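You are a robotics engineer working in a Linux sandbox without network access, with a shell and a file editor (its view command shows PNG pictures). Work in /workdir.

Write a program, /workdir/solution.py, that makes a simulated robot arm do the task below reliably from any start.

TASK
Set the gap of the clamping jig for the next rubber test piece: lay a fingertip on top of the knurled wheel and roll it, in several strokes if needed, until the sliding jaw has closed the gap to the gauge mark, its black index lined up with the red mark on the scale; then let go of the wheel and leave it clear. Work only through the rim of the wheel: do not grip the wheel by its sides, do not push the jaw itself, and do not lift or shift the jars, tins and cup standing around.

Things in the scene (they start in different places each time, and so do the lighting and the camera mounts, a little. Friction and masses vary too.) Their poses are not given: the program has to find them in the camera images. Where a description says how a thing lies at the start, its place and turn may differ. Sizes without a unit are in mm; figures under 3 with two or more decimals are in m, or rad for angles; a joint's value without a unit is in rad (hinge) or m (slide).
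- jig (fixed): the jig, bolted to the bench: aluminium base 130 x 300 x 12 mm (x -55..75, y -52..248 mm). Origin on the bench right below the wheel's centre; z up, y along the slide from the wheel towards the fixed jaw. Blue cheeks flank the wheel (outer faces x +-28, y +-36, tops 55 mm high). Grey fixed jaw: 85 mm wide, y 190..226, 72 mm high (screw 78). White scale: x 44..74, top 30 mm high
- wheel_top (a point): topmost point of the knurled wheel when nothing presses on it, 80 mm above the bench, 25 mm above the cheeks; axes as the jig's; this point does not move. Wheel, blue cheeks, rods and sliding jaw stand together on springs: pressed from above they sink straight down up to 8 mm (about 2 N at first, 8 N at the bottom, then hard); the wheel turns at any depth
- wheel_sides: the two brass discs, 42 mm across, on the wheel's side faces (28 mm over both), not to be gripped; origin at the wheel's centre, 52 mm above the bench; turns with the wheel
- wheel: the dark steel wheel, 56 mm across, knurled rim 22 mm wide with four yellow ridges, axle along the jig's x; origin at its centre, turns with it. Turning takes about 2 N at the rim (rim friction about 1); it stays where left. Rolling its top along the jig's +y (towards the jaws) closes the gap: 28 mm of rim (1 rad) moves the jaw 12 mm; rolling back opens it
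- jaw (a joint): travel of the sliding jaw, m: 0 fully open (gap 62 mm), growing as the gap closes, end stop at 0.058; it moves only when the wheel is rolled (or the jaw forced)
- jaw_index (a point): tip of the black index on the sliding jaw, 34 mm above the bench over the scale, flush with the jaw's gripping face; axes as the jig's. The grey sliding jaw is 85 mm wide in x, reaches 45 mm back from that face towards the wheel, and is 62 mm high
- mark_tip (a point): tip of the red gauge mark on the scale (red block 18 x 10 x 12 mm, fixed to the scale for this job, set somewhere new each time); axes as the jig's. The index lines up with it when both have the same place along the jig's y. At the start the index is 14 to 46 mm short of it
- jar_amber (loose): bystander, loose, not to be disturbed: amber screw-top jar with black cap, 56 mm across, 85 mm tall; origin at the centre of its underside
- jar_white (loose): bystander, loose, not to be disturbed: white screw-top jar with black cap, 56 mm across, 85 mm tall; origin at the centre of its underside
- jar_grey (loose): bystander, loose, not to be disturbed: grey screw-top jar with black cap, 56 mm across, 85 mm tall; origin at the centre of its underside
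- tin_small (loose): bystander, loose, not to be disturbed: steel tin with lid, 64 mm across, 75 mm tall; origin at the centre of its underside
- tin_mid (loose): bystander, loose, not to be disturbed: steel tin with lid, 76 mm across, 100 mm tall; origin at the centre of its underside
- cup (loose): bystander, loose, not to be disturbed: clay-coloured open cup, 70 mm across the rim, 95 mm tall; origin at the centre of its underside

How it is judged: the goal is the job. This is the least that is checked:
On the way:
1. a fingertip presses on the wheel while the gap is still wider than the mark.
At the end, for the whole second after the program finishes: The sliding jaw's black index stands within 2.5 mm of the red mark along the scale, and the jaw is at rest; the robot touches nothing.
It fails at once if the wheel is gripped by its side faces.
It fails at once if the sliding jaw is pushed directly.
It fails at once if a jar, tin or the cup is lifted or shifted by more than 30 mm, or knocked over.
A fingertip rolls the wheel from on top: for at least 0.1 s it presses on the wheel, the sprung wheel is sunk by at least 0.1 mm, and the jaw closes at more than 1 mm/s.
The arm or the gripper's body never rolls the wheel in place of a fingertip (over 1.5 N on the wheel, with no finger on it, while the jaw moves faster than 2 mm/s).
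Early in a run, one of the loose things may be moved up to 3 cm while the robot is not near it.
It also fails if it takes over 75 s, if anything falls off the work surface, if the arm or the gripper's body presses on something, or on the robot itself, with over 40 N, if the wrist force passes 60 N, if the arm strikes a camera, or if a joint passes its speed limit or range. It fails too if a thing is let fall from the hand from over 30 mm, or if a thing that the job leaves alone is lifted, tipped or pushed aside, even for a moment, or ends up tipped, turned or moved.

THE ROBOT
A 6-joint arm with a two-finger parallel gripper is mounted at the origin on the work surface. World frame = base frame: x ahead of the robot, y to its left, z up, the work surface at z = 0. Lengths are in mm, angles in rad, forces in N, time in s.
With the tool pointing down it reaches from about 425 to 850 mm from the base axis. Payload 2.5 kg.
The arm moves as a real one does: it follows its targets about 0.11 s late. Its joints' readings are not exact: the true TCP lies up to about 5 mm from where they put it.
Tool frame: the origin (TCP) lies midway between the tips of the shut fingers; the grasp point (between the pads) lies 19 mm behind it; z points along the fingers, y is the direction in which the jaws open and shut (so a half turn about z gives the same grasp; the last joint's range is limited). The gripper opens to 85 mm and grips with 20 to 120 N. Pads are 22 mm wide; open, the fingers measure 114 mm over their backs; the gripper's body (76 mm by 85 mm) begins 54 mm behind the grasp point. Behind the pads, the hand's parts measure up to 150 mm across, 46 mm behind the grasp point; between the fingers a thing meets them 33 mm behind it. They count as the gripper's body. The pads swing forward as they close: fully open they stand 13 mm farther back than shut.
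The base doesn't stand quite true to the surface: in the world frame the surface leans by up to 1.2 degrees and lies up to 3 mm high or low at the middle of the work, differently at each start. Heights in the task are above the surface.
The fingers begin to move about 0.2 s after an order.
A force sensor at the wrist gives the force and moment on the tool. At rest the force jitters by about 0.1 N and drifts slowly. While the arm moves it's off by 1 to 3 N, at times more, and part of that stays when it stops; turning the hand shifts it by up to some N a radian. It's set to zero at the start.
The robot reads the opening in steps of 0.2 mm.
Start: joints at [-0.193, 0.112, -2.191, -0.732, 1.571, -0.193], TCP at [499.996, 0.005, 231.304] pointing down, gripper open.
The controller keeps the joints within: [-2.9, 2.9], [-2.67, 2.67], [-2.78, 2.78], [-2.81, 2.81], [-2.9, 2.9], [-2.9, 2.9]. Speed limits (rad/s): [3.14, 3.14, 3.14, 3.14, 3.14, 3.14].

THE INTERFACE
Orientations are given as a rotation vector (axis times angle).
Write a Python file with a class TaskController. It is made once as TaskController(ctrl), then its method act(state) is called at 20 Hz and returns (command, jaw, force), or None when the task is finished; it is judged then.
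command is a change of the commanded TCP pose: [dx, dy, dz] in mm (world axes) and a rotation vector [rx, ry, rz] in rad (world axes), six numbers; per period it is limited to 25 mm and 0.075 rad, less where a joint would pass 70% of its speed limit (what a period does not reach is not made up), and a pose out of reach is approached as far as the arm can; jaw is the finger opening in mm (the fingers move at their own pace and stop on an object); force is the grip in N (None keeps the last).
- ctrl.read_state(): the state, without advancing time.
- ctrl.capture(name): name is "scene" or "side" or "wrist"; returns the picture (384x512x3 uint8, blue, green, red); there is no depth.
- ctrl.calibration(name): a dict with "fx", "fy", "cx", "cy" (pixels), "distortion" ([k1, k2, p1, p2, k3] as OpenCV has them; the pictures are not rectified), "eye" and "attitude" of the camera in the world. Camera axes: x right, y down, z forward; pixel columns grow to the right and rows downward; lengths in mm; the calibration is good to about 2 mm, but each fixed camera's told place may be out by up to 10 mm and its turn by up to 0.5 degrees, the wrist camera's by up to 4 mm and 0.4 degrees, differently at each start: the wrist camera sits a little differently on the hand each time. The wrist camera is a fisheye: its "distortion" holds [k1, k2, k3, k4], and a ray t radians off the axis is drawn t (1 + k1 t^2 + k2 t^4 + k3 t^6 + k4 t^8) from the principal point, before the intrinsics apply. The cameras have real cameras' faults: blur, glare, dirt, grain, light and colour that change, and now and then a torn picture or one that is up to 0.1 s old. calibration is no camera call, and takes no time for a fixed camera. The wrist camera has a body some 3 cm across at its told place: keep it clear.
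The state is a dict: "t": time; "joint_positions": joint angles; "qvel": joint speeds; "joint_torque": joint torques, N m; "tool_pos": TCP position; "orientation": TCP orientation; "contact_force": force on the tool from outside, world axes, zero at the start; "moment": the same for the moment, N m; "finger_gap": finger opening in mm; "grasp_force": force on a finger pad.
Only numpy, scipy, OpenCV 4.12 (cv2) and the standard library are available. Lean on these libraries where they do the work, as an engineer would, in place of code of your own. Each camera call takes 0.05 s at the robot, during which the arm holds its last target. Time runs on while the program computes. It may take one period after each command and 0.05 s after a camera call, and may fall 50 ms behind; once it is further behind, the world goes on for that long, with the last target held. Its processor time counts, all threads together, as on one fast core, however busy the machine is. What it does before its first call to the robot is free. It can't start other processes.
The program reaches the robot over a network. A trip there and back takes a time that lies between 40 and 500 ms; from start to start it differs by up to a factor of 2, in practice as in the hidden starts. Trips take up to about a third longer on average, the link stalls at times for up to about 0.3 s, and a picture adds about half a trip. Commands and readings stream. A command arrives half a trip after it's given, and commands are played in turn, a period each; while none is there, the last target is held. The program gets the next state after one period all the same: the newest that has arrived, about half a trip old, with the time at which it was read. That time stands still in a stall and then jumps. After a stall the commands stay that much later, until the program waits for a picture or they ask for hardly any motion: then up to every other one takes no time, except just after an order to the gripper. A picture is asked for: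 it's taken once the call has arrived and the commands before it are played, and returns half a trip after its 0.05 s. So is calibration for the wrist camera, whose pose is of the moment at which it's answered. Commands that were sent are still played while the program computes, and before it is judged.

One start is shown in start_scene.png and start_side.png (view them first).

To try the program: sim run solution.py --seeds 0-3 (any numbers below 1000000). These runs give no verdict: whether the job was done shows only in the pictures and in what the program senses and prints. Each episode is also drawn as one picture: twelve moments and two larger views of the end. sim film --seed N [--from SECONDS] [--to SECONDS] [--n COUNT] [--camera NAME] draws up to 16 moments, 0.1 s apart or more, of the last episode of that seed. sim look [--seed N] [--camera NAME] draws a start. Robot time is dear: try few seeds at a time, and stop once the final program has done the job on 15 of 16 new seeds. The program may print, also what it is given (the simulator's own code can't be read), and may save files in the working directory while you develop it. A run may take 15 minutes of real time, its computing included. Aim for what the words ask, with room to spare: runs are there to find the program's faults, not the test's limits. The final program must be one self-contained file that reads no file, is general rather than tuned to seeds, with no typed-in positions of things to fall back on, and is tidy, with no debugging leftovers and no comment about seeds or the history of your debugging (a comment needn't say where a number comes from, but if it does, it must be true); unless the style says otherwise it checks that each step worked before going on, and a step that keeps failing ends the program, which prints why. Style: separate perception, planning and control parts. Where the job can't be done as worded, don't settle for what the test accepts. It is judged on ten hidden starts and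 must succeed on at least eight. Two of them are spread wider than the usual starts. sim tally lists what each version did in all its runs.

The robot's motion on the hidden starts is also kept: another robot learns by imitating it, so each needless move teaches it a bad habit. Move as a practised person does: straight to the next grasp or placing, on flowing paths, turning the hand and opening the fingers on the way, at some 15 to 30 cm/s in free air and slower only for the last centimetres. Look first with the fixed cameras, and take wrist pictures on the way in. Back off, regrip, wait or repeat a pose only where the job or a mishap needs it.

View /workdir/start_scene.png

View /workdir/start_side.png

```bash
cd /workdir; ls -la; sim --help; sim run --help; sim look --help; sim film --help; nproc; python3 -V
```

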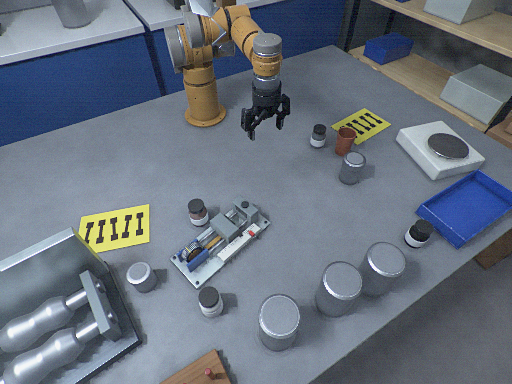

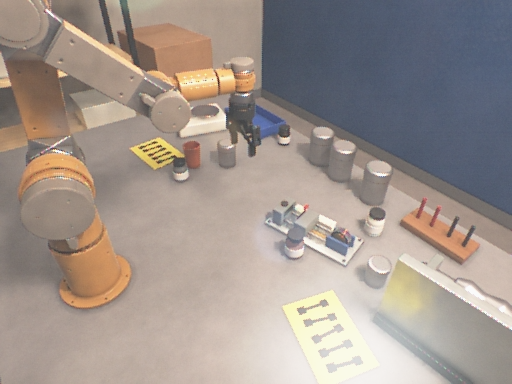

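```text
total 648
drwxr-xr-x  3 agent agent   4096 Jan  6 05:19 .
drwxr-xr-x 23 root  root    4096 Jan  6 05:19 ..
drwxr-xr-x  2 agent agent   4096 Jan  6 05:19 pics
-rw-r--r--  1 agent agent 382800 Jan  1  1970 start_scene.png
-rw-r--r--  1 agent agent 262433 Jan  1  1970 start_side.png
usage: sim [-h] {run,look,film,tally} ...

positional arguments:
  {run,look,film,tally}

options:
  -h, --help            show this help message and exit
usage: sim run [-h] [--seeds SEEDS] [--film] program

positional arguments:
  program

options:
  -h, --help     show this help message and exit
  --seeds SEEDS
  --film
usage: sim look [-h] [--seed SEED] [--camera CAMERA]

options:
  -h, --help       show this help message and exit
  --seed SEED
  --camera CAMERA
usage: sim film [-h] [--seed SEED] [--from START] [--to STOP] [--n N]
                [--camera CAMERA]

options:
  -h, --help       show this help message and exit
  --seed SEED
  --from START
  --to STOP
  --n N
  --camera CAMERA
4
Python 3.13.15
```

```bash
cd /workdir; ls pics; sim tally; for s in 0 1 2 3; do sim look --seed $s; done; sim look --seed 0 --camera wrist; ls pics; python3 -c "
import cv2
a=cv2.imread('start_scene.png')[180:310,150:300];b=cv2.imread('start_side.png')[170:300,240:390]
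cv2.imwrite('/tmp/z.png',cv2.resize(cv2.hconcat([a,b]),None,fx=5,fy=5,interpolation=cv2.INTER_CUBIC))"; pip list 2>/dev/null
```

View /tmp/z.png

```text
no runs yet
picture: /workdir/pics/look_1.png
picture: /workdir/pics/look_2.png
picture: /workdir/pics/look_3.png
picture: /workdir/pics/look_4.png
picture: /workdir/pics/look_5.png
look_1.png
look_2.png
look_3.png
look_4.png
look_5.png
```

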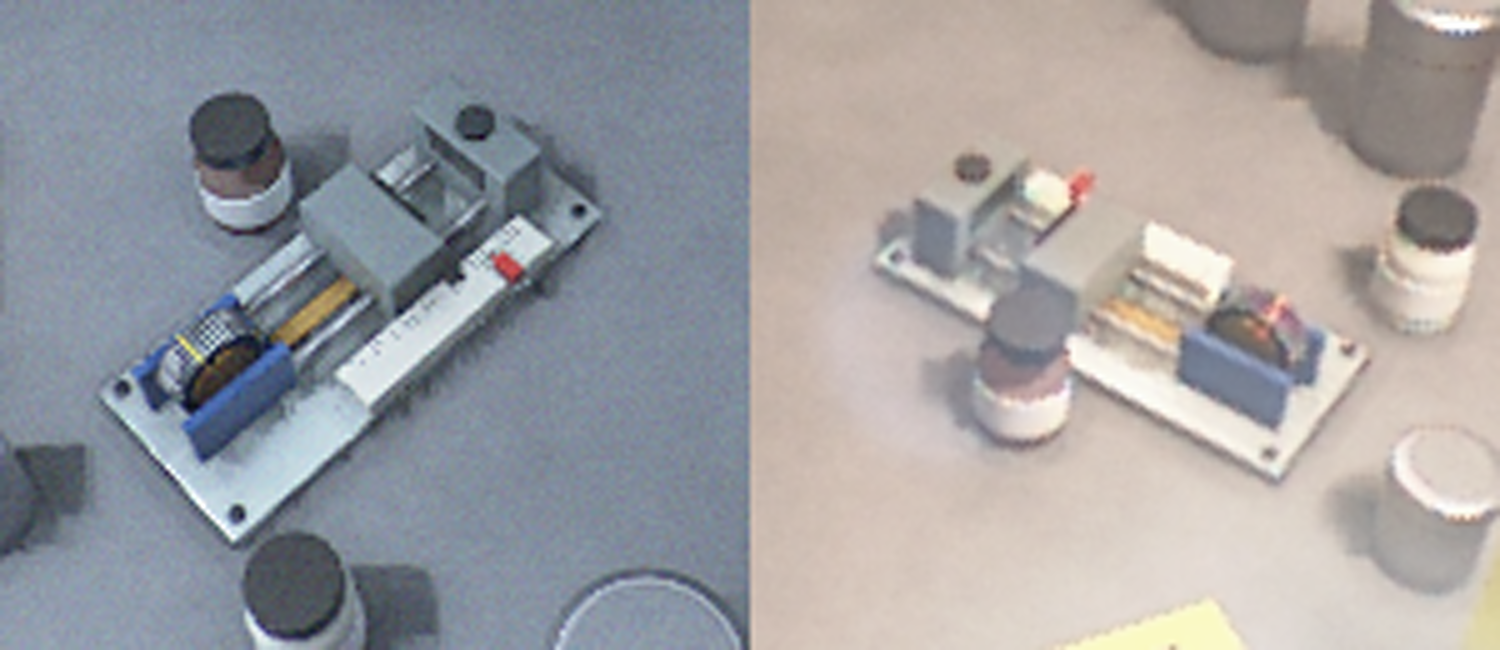

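```bash
cd /workdir; python3 -c "
import cv2
im=[cv2.imread(f'pics/look_{i}.png') for i in range(1,6)]
print([i.shape for i in im])
cv2.imwrite('/tmp/z.png',cv2.vconcat([cv2.hconcat(im[:2]),cv2.hconcat(im[2:4])]))"
```

View /tmp/z.png

View /workdir/pics/look_5.png

```text
[(384, 512, 3), (384, 512, 3), (384, 512, 3), (384, 512, 3), (384, 512, 3)]
```

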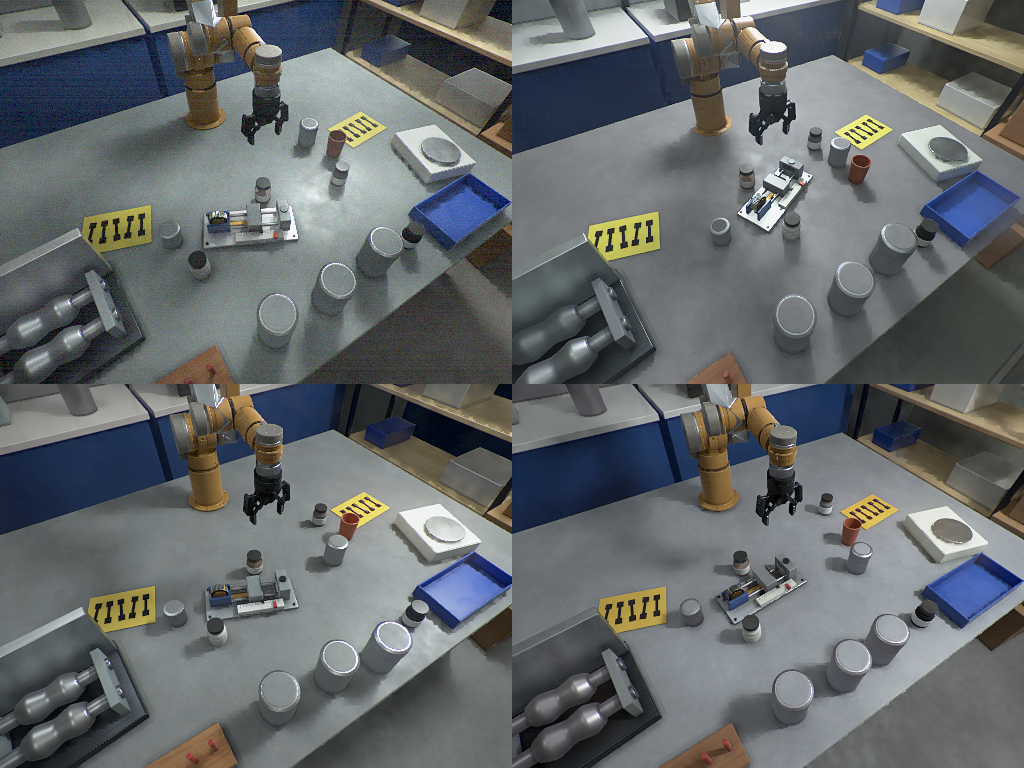

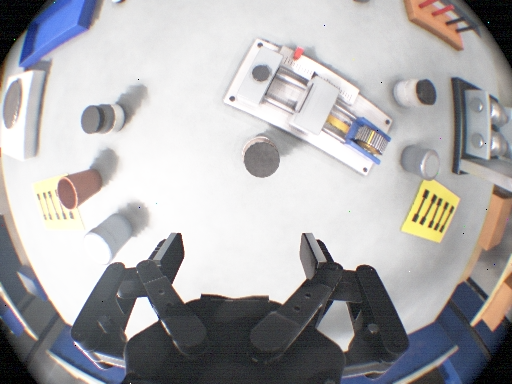

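```bash
cd /workdir; mkdir -p data dev; cat > dev/probe0.py <<'E'
import pickle,time,numpy as np,os
class TaskController:
    def __init__(s,ctrl):
        s.c=ctrl;s.n=0;s.d={}
    def act(s,st):
        s.n+=1
        if s.n==1:
            s.d['state']=st
            for n in('scene','side','wrist'):
                s.d[n]=(s.c.capture(n),s.c.calibration(n)); print(n,s.c.read_state()['t'])
            print(st);print({n:s.d[n][1] for n in('scene','side','wrist')})
            k=len(os.listdir('/workdir/data'))
            pickle.dump(s.d,open('/workdir/data/start_%d_%d.pkl'%(k,os.getpid()),'wb'))
        return None
E
sim run dev/probe0.py --seeds 0-3; ls data
```

```text
seed 0: ran (2.13 s)
  peaks (forces smoothed over 0.04 s; joint_speed as a share of its limit): {'wrist_N': 0.03, 'joint_speed': 0.0}
  printed:
    scene 0.1667
    side 0.375
    wrist 0.7583
    {'t': 0.0, 'joint_positions': array([-0.19242546,  0.1115239 , -2.19808739, -0.72719536,  1.57083116,
           -0.19250313]), 'qvel': array([ 8.07381259e-04, -4.87111913e-04, -7.33480819e-04, -8.28677945e-05,
           -4.82885763e-04,  2.57268336e-05]), 'joint_torque': array([-2.93626221e-01, -3.03021781e+01,  1.97548954e+01, -5.79809428e+00,
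           -1.43713550e-02,  3.68317704e-03]), 'tool_pos': array([495.92389406,   0.8431152 , 227.09125436]), 'orientation': array([-3.13928491e+00, -1.21605598e-04,  1.78915967e-02]), 'contact_force': array([0., 0., 0.]), 'moment': array([-5.80561857e-05, -8.16869080e-04,  4.94132602e-04]), 'grasp_force': 0.0, 'finger_gap': 85.32900000000001}
    {'scene': {'fx': 292.944, 'fy': 292.98400000000004, 'cx': 257.092, 'cy': 187.996, 'distortion': array([-0.03299,  0.0374 ,  0.00034, -0.00014, -0.01302]), 'eye': array([1068.64172946, -380.57881179,  831.30925816]), 'attitude': array([-2.16420861, -1.22591553,  0.43383891])}, 'side': {'fx': 345.12, 'fy': 344.74666666666667, 'cx': 263.21733333333333, 'cy': 191.98, 'distortion': array([-5.457e-02,  6.415e-02,  2.800e-04, -1.000e-05, -2.073e-02]), 'eye': array([ -21.80099094, -779.12256888,  763.76082569]), 'attitude': array([-2.11765763,  0.72940531, -0.3590704 ])}, 'wrist': {'fx': 212.11599999999999, 'fy': 212.38000000000002, 'cx': 252.66799999999998, 'cy': 190.9, 'distortion': array([-1.84e-02, -1.22e-03, -1.33e-03,  4.00e-05]), 'eye': array([575.87236495, -10.30728979, 370.31341028]), 'attitude': array([ 2.0476058 , -2.04519296, -0.33647786])}}
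seed 1: ran (1.97 s)
  peaks (forces smoothed over 0.04 s; joint_speed as a share of its limit): {'wrist_N': 0.03, 'joint_speed': 0.0}
  printed:
    scene 0.1333
    side 0.3333
    wrist 0.625
    {'t': 0.0, 'joint_positions': array([-0.19248163,  0.11152526, -2.19816137, -0.72720991,  1.5707855 ,
           -0.19249917]), 'qvel': array([-3.10209377e-05, -3.33703859e-04, -1.20481724e-03, -2.02474412e-04,
            5.11119902e-04,  1.00870298e-03]), 'joint_torque': array([-8.64914193e-02, -2.98964790e+01,  1.99561362e+01, -5.80968073e+00,
            1.64805414e-02,  8.61014108e-03]), 'tool_pos': array([495.89330658,   0.81039566, 227.0607679 ]), 'orientation': array([-3.13931718e+00, -2.76218309e-05,  1.79990731e-02]), 'contact_force': array([0., 0., 0.]), 'moment': array([0.00946798, 0.00631162, 0.00356764]), 'grasp_force': 0.0, 'finger_gap': 85.32900000000001}
    {'scene': {'fx': 292.944, 'fy': 292.98400000000004, 'cx': 257.092, 'cy': 187.996, 'distortion': array([-0.03299,  0.0374 ,  0.00034, -0.00014, -0.01302]), 'eye': array([1086.31041578, -392.94355838,  783.06766423]), 'attitude': array([-2.1538871 , -1.16670289,  0.45907282])}, 'side': {'fx': 345.12, 'fy': 344.74666666666667, 'cx': 263.21733333333333, 'cy': 191.98, 'distortion': array([-5.457e-02,  6.415e-02,  2.800e-04, -1.000e-05, -2.073e-02]), 'eye': array([  -9.65787758, -755.45888981,  794.75431082]), 'attitude': array([-2.13176891,  0.77960484, -0.32831885])}, 'wrist': {'fx': 212.11599999999999, 'fy': 212.38000000000002, 'cx': 252.66799999999998, 'cy': 190.9, 'distortion': array([-1.84e-02, -1.22e-03, -1.33e-03,  4.00e-05]), 'eye': array([575.85090499, -10.3463805 , 370.27772382]), 'attitude': array([ 2.04749572, -2.04521032, -0.33651058])}}
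seed 2: ran (2.22 s)
  peaks (forces smoothed over 0.04 s; joint_speed as a share of its limit): {'wrist_N': 0.3, 'joint_speed': 0.0}
  printed:
    scene 0.2417
    side 0.475
    wrist 0.8417
    {'t': 0.0, 'joint_positions': array([-0.19241572,  0.11650972, -2.19823812, -0.7272022 ,  1.57083774,
           -0.19249791]), 'qvel': array([-0.00027977, -0.00465748,  0.00766097, -0.00425491,  0.00097794,
           -0.00092825]), 'joint_torque': array([-3.40584235e-01, -2.58292405e+01,  1.98761381e+01, -5.75737811e+00,
           -1.35294060e-02, -6.67976920e-03]), 'tool_pos': array([495.43027723,   0.94567154, 224.60064317]), 'orientation': array([-3.13824245e+00, -1.28426023e-04,  2.57846477e-02]), 'contact_force': array([0., 0., 0.]), 'moment': array([-0.00014534,  0.00137549,  0.00103725]), 'grasp_force': 0.0, 'finger_gap': 85.32900000000001}
    {'scene': {'fx': 292.944, 'fy': 292.98400000000004, 'cx': 257.092, 'cy': 187.996, 'distortion': array([-0.03299,  0.0374 ,  0.00034, -0.00014, -0.01302]), 'eye': array([1082.91022064, -371.80229016,  810.26218997]), 'attitude': array([-2.16519993, -1.23700694,  0.45308345])}, 'side': {'fx': 345.12, 'fy': 344.74666666666667, 'cx': 263.21733333333333, 'cy': 191.98, 'distortion': array([-5.457e-02,  6.415e-02,  2.800e-04, -1.000e-05, -2.073e-02]), 'eye': array([ -27.39760451, -761.90644049,  795.45430069]), 'attitude': array([-2.12984264,  0.76375345, -0.37594965])}, 'wrist': {'fx': 212.11599999999999, 'fy': 212.38000000000002, 'cx': 252.66799999999998, 'cy': 190.9, 'distortion': array([-1.84e-02, -1.22e-03, -1.33e-03,  4.00e-05]), 'eye': array([576.12678799, -10.3652449 , 367.47166787]), 'attitude': array([ 2.04534013, -2.04258838, -0.34219231])}}
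seed 3: ran (1.89 s)
  peaks (forces smoothed over 0.04 s; joint_speed as a share of its limit): {'wrist_N': 0.3, 'joint_speed': 0.0}
  printed:
    scene 0.1333
    side 0.3
    wrist 0.55
    {'t': 0.0, 'joint_positions': array([-0.19251288,  0.1166072 , -2.19812577, -0.72722241,  1.57082613,
           -0.19249994]), 'qvel': array([-0.00035012, -0.00353527,  0.00722406, -0.00436709, -0.00094923,
           -0.00056075]), 'joint_torque': array([-8.31256023e-03, -2.63673546e+01,  1.95811197e+01, -5.72414255e+00,
           -4.36677108e-03, -1.38659048e-03]), 'tool_pos': array([495.47462107,   0.88615389, 224.60775297]), 'orientation': array([-3.13826016e+00,  2.07058637e-05,  2.57340004e-02]), 'contact_force': array([0., 0., 0.]), 'moment': array([-0.00745361,  0.00116744,  0.00568208]), 'grasp_force': 0.0, 'finger_gap': 85.32900000000001}
    {'scene': {'fx': 292.944, 'fy': 292.98400000000004, 'cx': 257.092, 'cy': 187.996, 'distortion': array([-0.03299,  0.0374 ,  0.00034, -0.00014, -0.01302]), 'eye': array([1070.63841701, -381.17550422,  822.45581094]), 'attitude': array([-2.17978668, -1.2388338 ,  0.42945389])}, 'side': {'fx': 345.12, 'fy': 344.74666666666667, 'cx': 263.21733333333333, 'cy': 191.98, 'distortion': array([-5.457e-02,  6.415e-02,  2.800e-04, -1.000e-05, -2.073e-02]), 'eye': array([ -57.74412587, -747.27710772,  753.64938704]), 'attitude': array([-2.11427034,  0.73923041, -0.40559763])}, 'wrist': {'fx': 212.11599999999999, 'fy': 212.38000000000002, 'cx': 252.66799999999998, 'cy': 190.9, 'distortion': array([-1.84e-02, -1.22e-03, -1.33e-03,  4.00e-05]), 'eye': array([576.15244968, -10.41604212, 367.45781884]), 'attitude': array([ 2.04522809, -2.04267646, -0.34222164])}}
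4 run
start_0_1193.pkl
start_1_1196.pkl
start_2_1192.pkl
start_3_1191.pkl
```

```bash
cd /workdir; cat > dev/cam.py <<'E'
import numpy as np,cv2,pickle,glob
from scipy.spatial.transform import Rotation as Rot
def proj(cal,P):
    R=Rot.from_rotvec(cal['attitude']).as_matrix()
    p=(np.asarray(P,float).reshape(-1,3)-cal['eye'])@R
    d=cal['distortion']
    if len(d)==4:
        r=np.hypot(p[:,0],p[:,1])+1e-9;t=np.arctan2(r,p[:,2]);t2=t*t
        s=t*(1+t2*(d[0]+t2*(d[1]+t2*(d[2]+t2*d[3]))))/r
        x,y=p[:,0]*s,p[:,1]*s
    else:
        x,y=p[:,0]/p[:,2],p[:,1]/p[:,2];r2=x*x+y*y
        s=1+r2*(d[0]+r2*(d[1]+r2*d[4]))
        x,y=x*s+2*d[2]*x*y+d[3]*(r2+2*x*x),y*s+d[2]*(r2+2*y*y)+2*d[3]*x*y
    return np.c_[cal['fx']*x+cal['cx'],cal['fy']*y+cal['cy']]
def top(img,cal,z,x0=350,x1=850,y0=-350,y1=250,s=1):
    X,Y=np.meshgrid(np.arange(x0,x1,s),np.arange(y0,y1,s),indexing='ij')
    uv=proj(cal,np.c_[X.ravel(),Y.ravel(),np.full(X.size,z)]).reshape(*X.shape,2).astype('f4')
    return cv2.remap(img,uv,None,cv2.INTER_CUBIC)
E
cd dev; python3 -c "
from cam import *
rows=[]
for f in sorted(glob.glob('../data/start*')):
    d=pickle.load(open(f,'rb'))
    rows.append(cv2.hconcat([top(*d[n],12) for n in('scene','side','wrist')]))
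    st=d['state'];R=Rot.from_rotvec(st['orientation']);c=d['wrist'][1]
    print(f,R.inv().apply(c['eye']-st['tool_pos']),(R.inv()*Rot.from_rotvec(c['attitude'])).as_matrix().round(4))
cv2.imwrite('/tmp/z.png',cv2.vconcat(rows))"
```

View /tmp/z.png

```text
../data/start_0_1193.pkl [  78.32422483   10.83799519 -144.18962046] [[ 9.000e-04 -9.514e-01 -3.080e-01]
 [ 1.000e+00  6.000e-04  1.000e-03]
 [-8.000e-04 -3.080e-01  9.514e-01]]
../data/start_1_1196.pkl [  78.33683866   10.85171788 -144.21363772] [[ 9.000e-04 -9.514e-01 -3.080e-01]
 [ 1.000e+00  6.000e-04  1.000e-03]
 [-8.000e-04 -3.080e-01  9.514e-01]]
../data/start_2_1192.pkl [  78.30981728   10.83226671 -144.14891603] [[ 9.000e-04 -9.514e-01 -3.081e-01]
 [ 1.000e+00  6.000e-04  1.000e-03]
 [-7.000e-04 -3.081e-01  9.514e-01]]
../data/start_3_1191.pkl [  78.30981163   10.83863113 -144.14882981] [[ 9.000e-04 -9.514e-01 -3.081e-01]
 [ 1.000e+00  6.000e-04  1.000e-03]
 [-7.000e-04 -3.081e-01  9.514e-01]]
```

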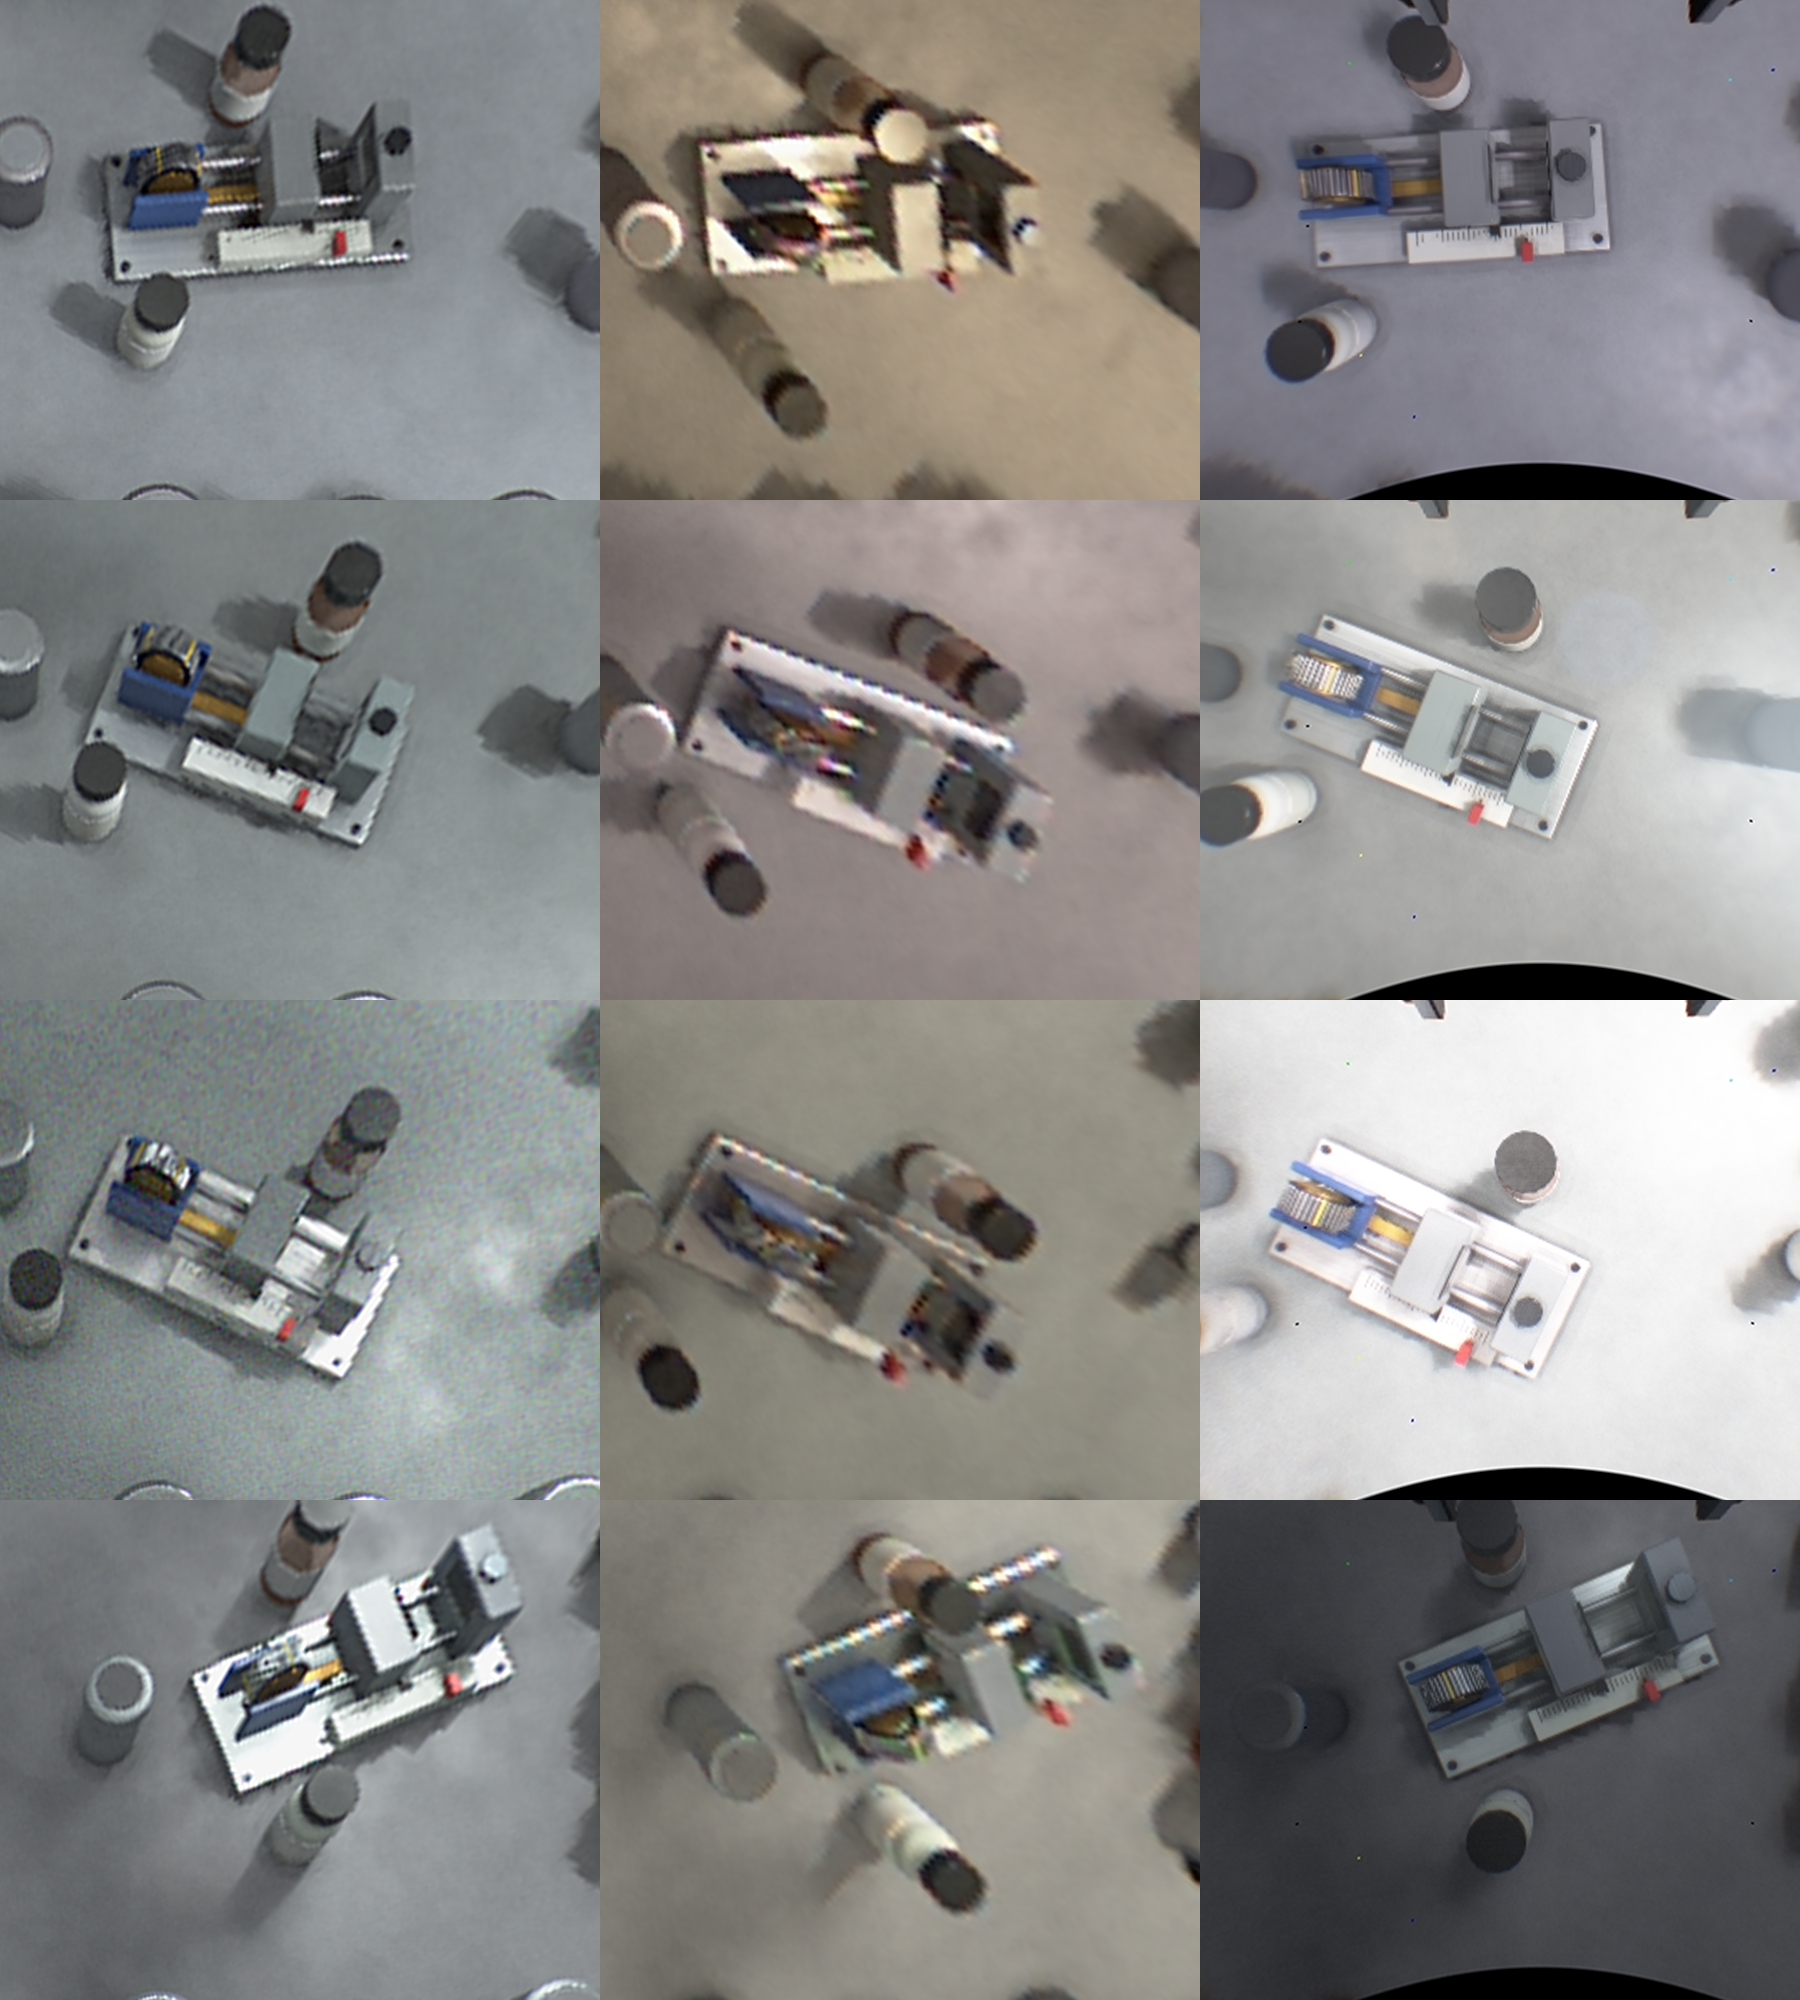

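```bash
cd /workdir; cat > dev/coarse.py <<'E'
import sys;sys.path.insert(0,'/workdir/dev')
from cam import *
def chroma(img):
    f=cv2.GaussianBlur(img.astype('f4'),(0,0),.8)
    m=np.median(f[96:288:4,128:384:4].reshape(-1,3),0);f=f/m
    b,g,r=cv2.split(f);s=(b+g+r)/3+.25
    return np.clip((b-np.maximum(r,g)*.3-r*.7)/s,0,1),np.clip((r-np.maximum(g,b))/s,0,1)
def coarse(d):
    B=[];Rr=[]
    for n in('scene','side','wrist'):
        b,r=chroma(d[n][0]);B.append(top(b,d[n][1],45,s=4));Rr.append(top(r,d[n][1],38,s=4))
    def cs(a,s):return np.maximum(cv2.GaussianBlur(a,(0,0),s)-cv2.GaussianBlur(a,(0,0),s*2.5),0)
    B=np.median([cs(b,6) for b in B],0);R=np.median([cs(r,2) for r in Rr],0)
    i,j=np.unravel_index(B.argmax(),B.shape);w=np.array([350+4*i,-350+4*j])
    X,Y=np.meshgrid(np.arange(350,850,4),np.arange(-350,250,4),indexing='ij');D=np.hypot(X-w[0],Y-w[1])
    R=R*((D>140)&(D<210));i,j=np.unravel_index(R.argmax(),R.shape);m=np.array([350+4*i,-350+4*j])
    v=m-w;yaw=np.arctan2(v[1],v[0])-np.arccos(65/np.hypot(*v))
    return w,yaw,np.hypot(*v)
if __name__=='__main__':
    for f in sorted(glob.glob('/workdir/data/start*')):print(coarse(pickle.load(open(f,'rb'))))
E
python3 dev/coarse.py
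cat > dev/probe1.py <<'E'
import sys;sys.path.insert(0,'/workdir/dev')
from coarse import *
import os
class TaskController:
    def __init__(s,ctrl):
        s.c=ctrl;s.g=s.run();s.p=np.array([500,0,231.3]);s.R=Rot.from_rotvec([np.pi,0,0]);s.log=[];s.pics=[];s.jaw=85
    def act(s,st):
        s.st=st
        c=next(s.g,None)
        s.log.append((st,s.p.copy(),s.R.as_rotvec()))
        if c is None:
            pickle.dump((s.d,s.pics,s.log,s.w,s.yaw),open('/workdir/data/probe1_%d.pkl'%os.getpid(),'wb'));return None
        return c,s.jaw,40
    def to(s,p,R):
        c=np.r_[p-s.p,(R*s.R.inv()).as_rotvec()];s.p=np.array(p,float);s.R=R;return c
    def move(s,p,R,T):
        p0,R0=s.p,s.R;rv=(R*R0.inv()).as_rotvec();n=int(T*20)
        for i in range(1,n+1):
            u=i/n;u=u*u*(3-2*u)
            yield s.to(p0+(p-p0)*u,Rot.from_rotvec(rv*u)*R0)
    def wait(s,T):
        for i in range(int(T*20)):yield np.zeros(6)
    def pic(s):
        yield from s.wait(.3)
        im=s.c.capture('wrist');st=s.c.read_state();s.pics.append((im,s.c.calibration('wrist'),st))
    def run(s):
        s.d={n:(s.c.capture(n),s.c.calibration(n)) for n in('scene','side','wrist')};s.d['state']=s.st
        w,yaw,_=coarse(s.d);s.w,s.yaw=w,yaw;print(w,yaw)
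        J=Rot.from_rotvec([0,0,yaw]);P=lambda *a:np.r_[w,0]+J.apply(a);R=J*Rot.from_rotvec([np.pi,0,0]);s.jaw=0
        for p in[(-20,160,130),(-90,190,130),(-70,90,130),(-80,0,130),(0,0,110)]:
            yield from s.move(P(*p),R,1.2);yield from s.pic()
        yield from s.move(P(0,0,95),R,.5);yield from s.wait(.6)
        f0=s.st['contact_force'][2]
        while s.st['contact_force'][2]-f0<11 and s.p[2]>60: yield s.to(s.p-[0,0,.2],R)
        yield from s.pic()
        z=s.p[2]+6
        yield from s.move(P(0,0,z),R,.6);yield from s.pic()
        yield from s.move(P(0,12,z),R,.8);yield from s.pic()
        yield from s.move(P(0,-12,z),R,1);yield from s.pic()
        yield from s.move(P(0,0,z+20),R,.6);yield from s.pic()
E
sim run dev/probe1.py --seeds 1
```

```text
(array([ 558, -174]), np.float64(0.14152395634823978), np.float64(158.24032355881985))
(array([ 546, -178]), np.float64(-0.425890045030036), np.float64(169.799882214329))
(array([ 578, -190]), np.float64(-0.3880244111589125), np.float64(161.24515496597098))
(array([530, -78]), np.float64(0.29056081774917675), np.float64(161.24515496597098))
seed 1: ran (23.92 s)
  peaks (forces smoothed over 0.04 s; joint_speed as a share of its limit): {'wrist_N': 21.18, 'joint_speed': 0.19}
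  printed:
    [530 -78] 0.29056081774917675
seed 1 drawn, picture: /workdir/pics/film_5_1.png
1 run
```

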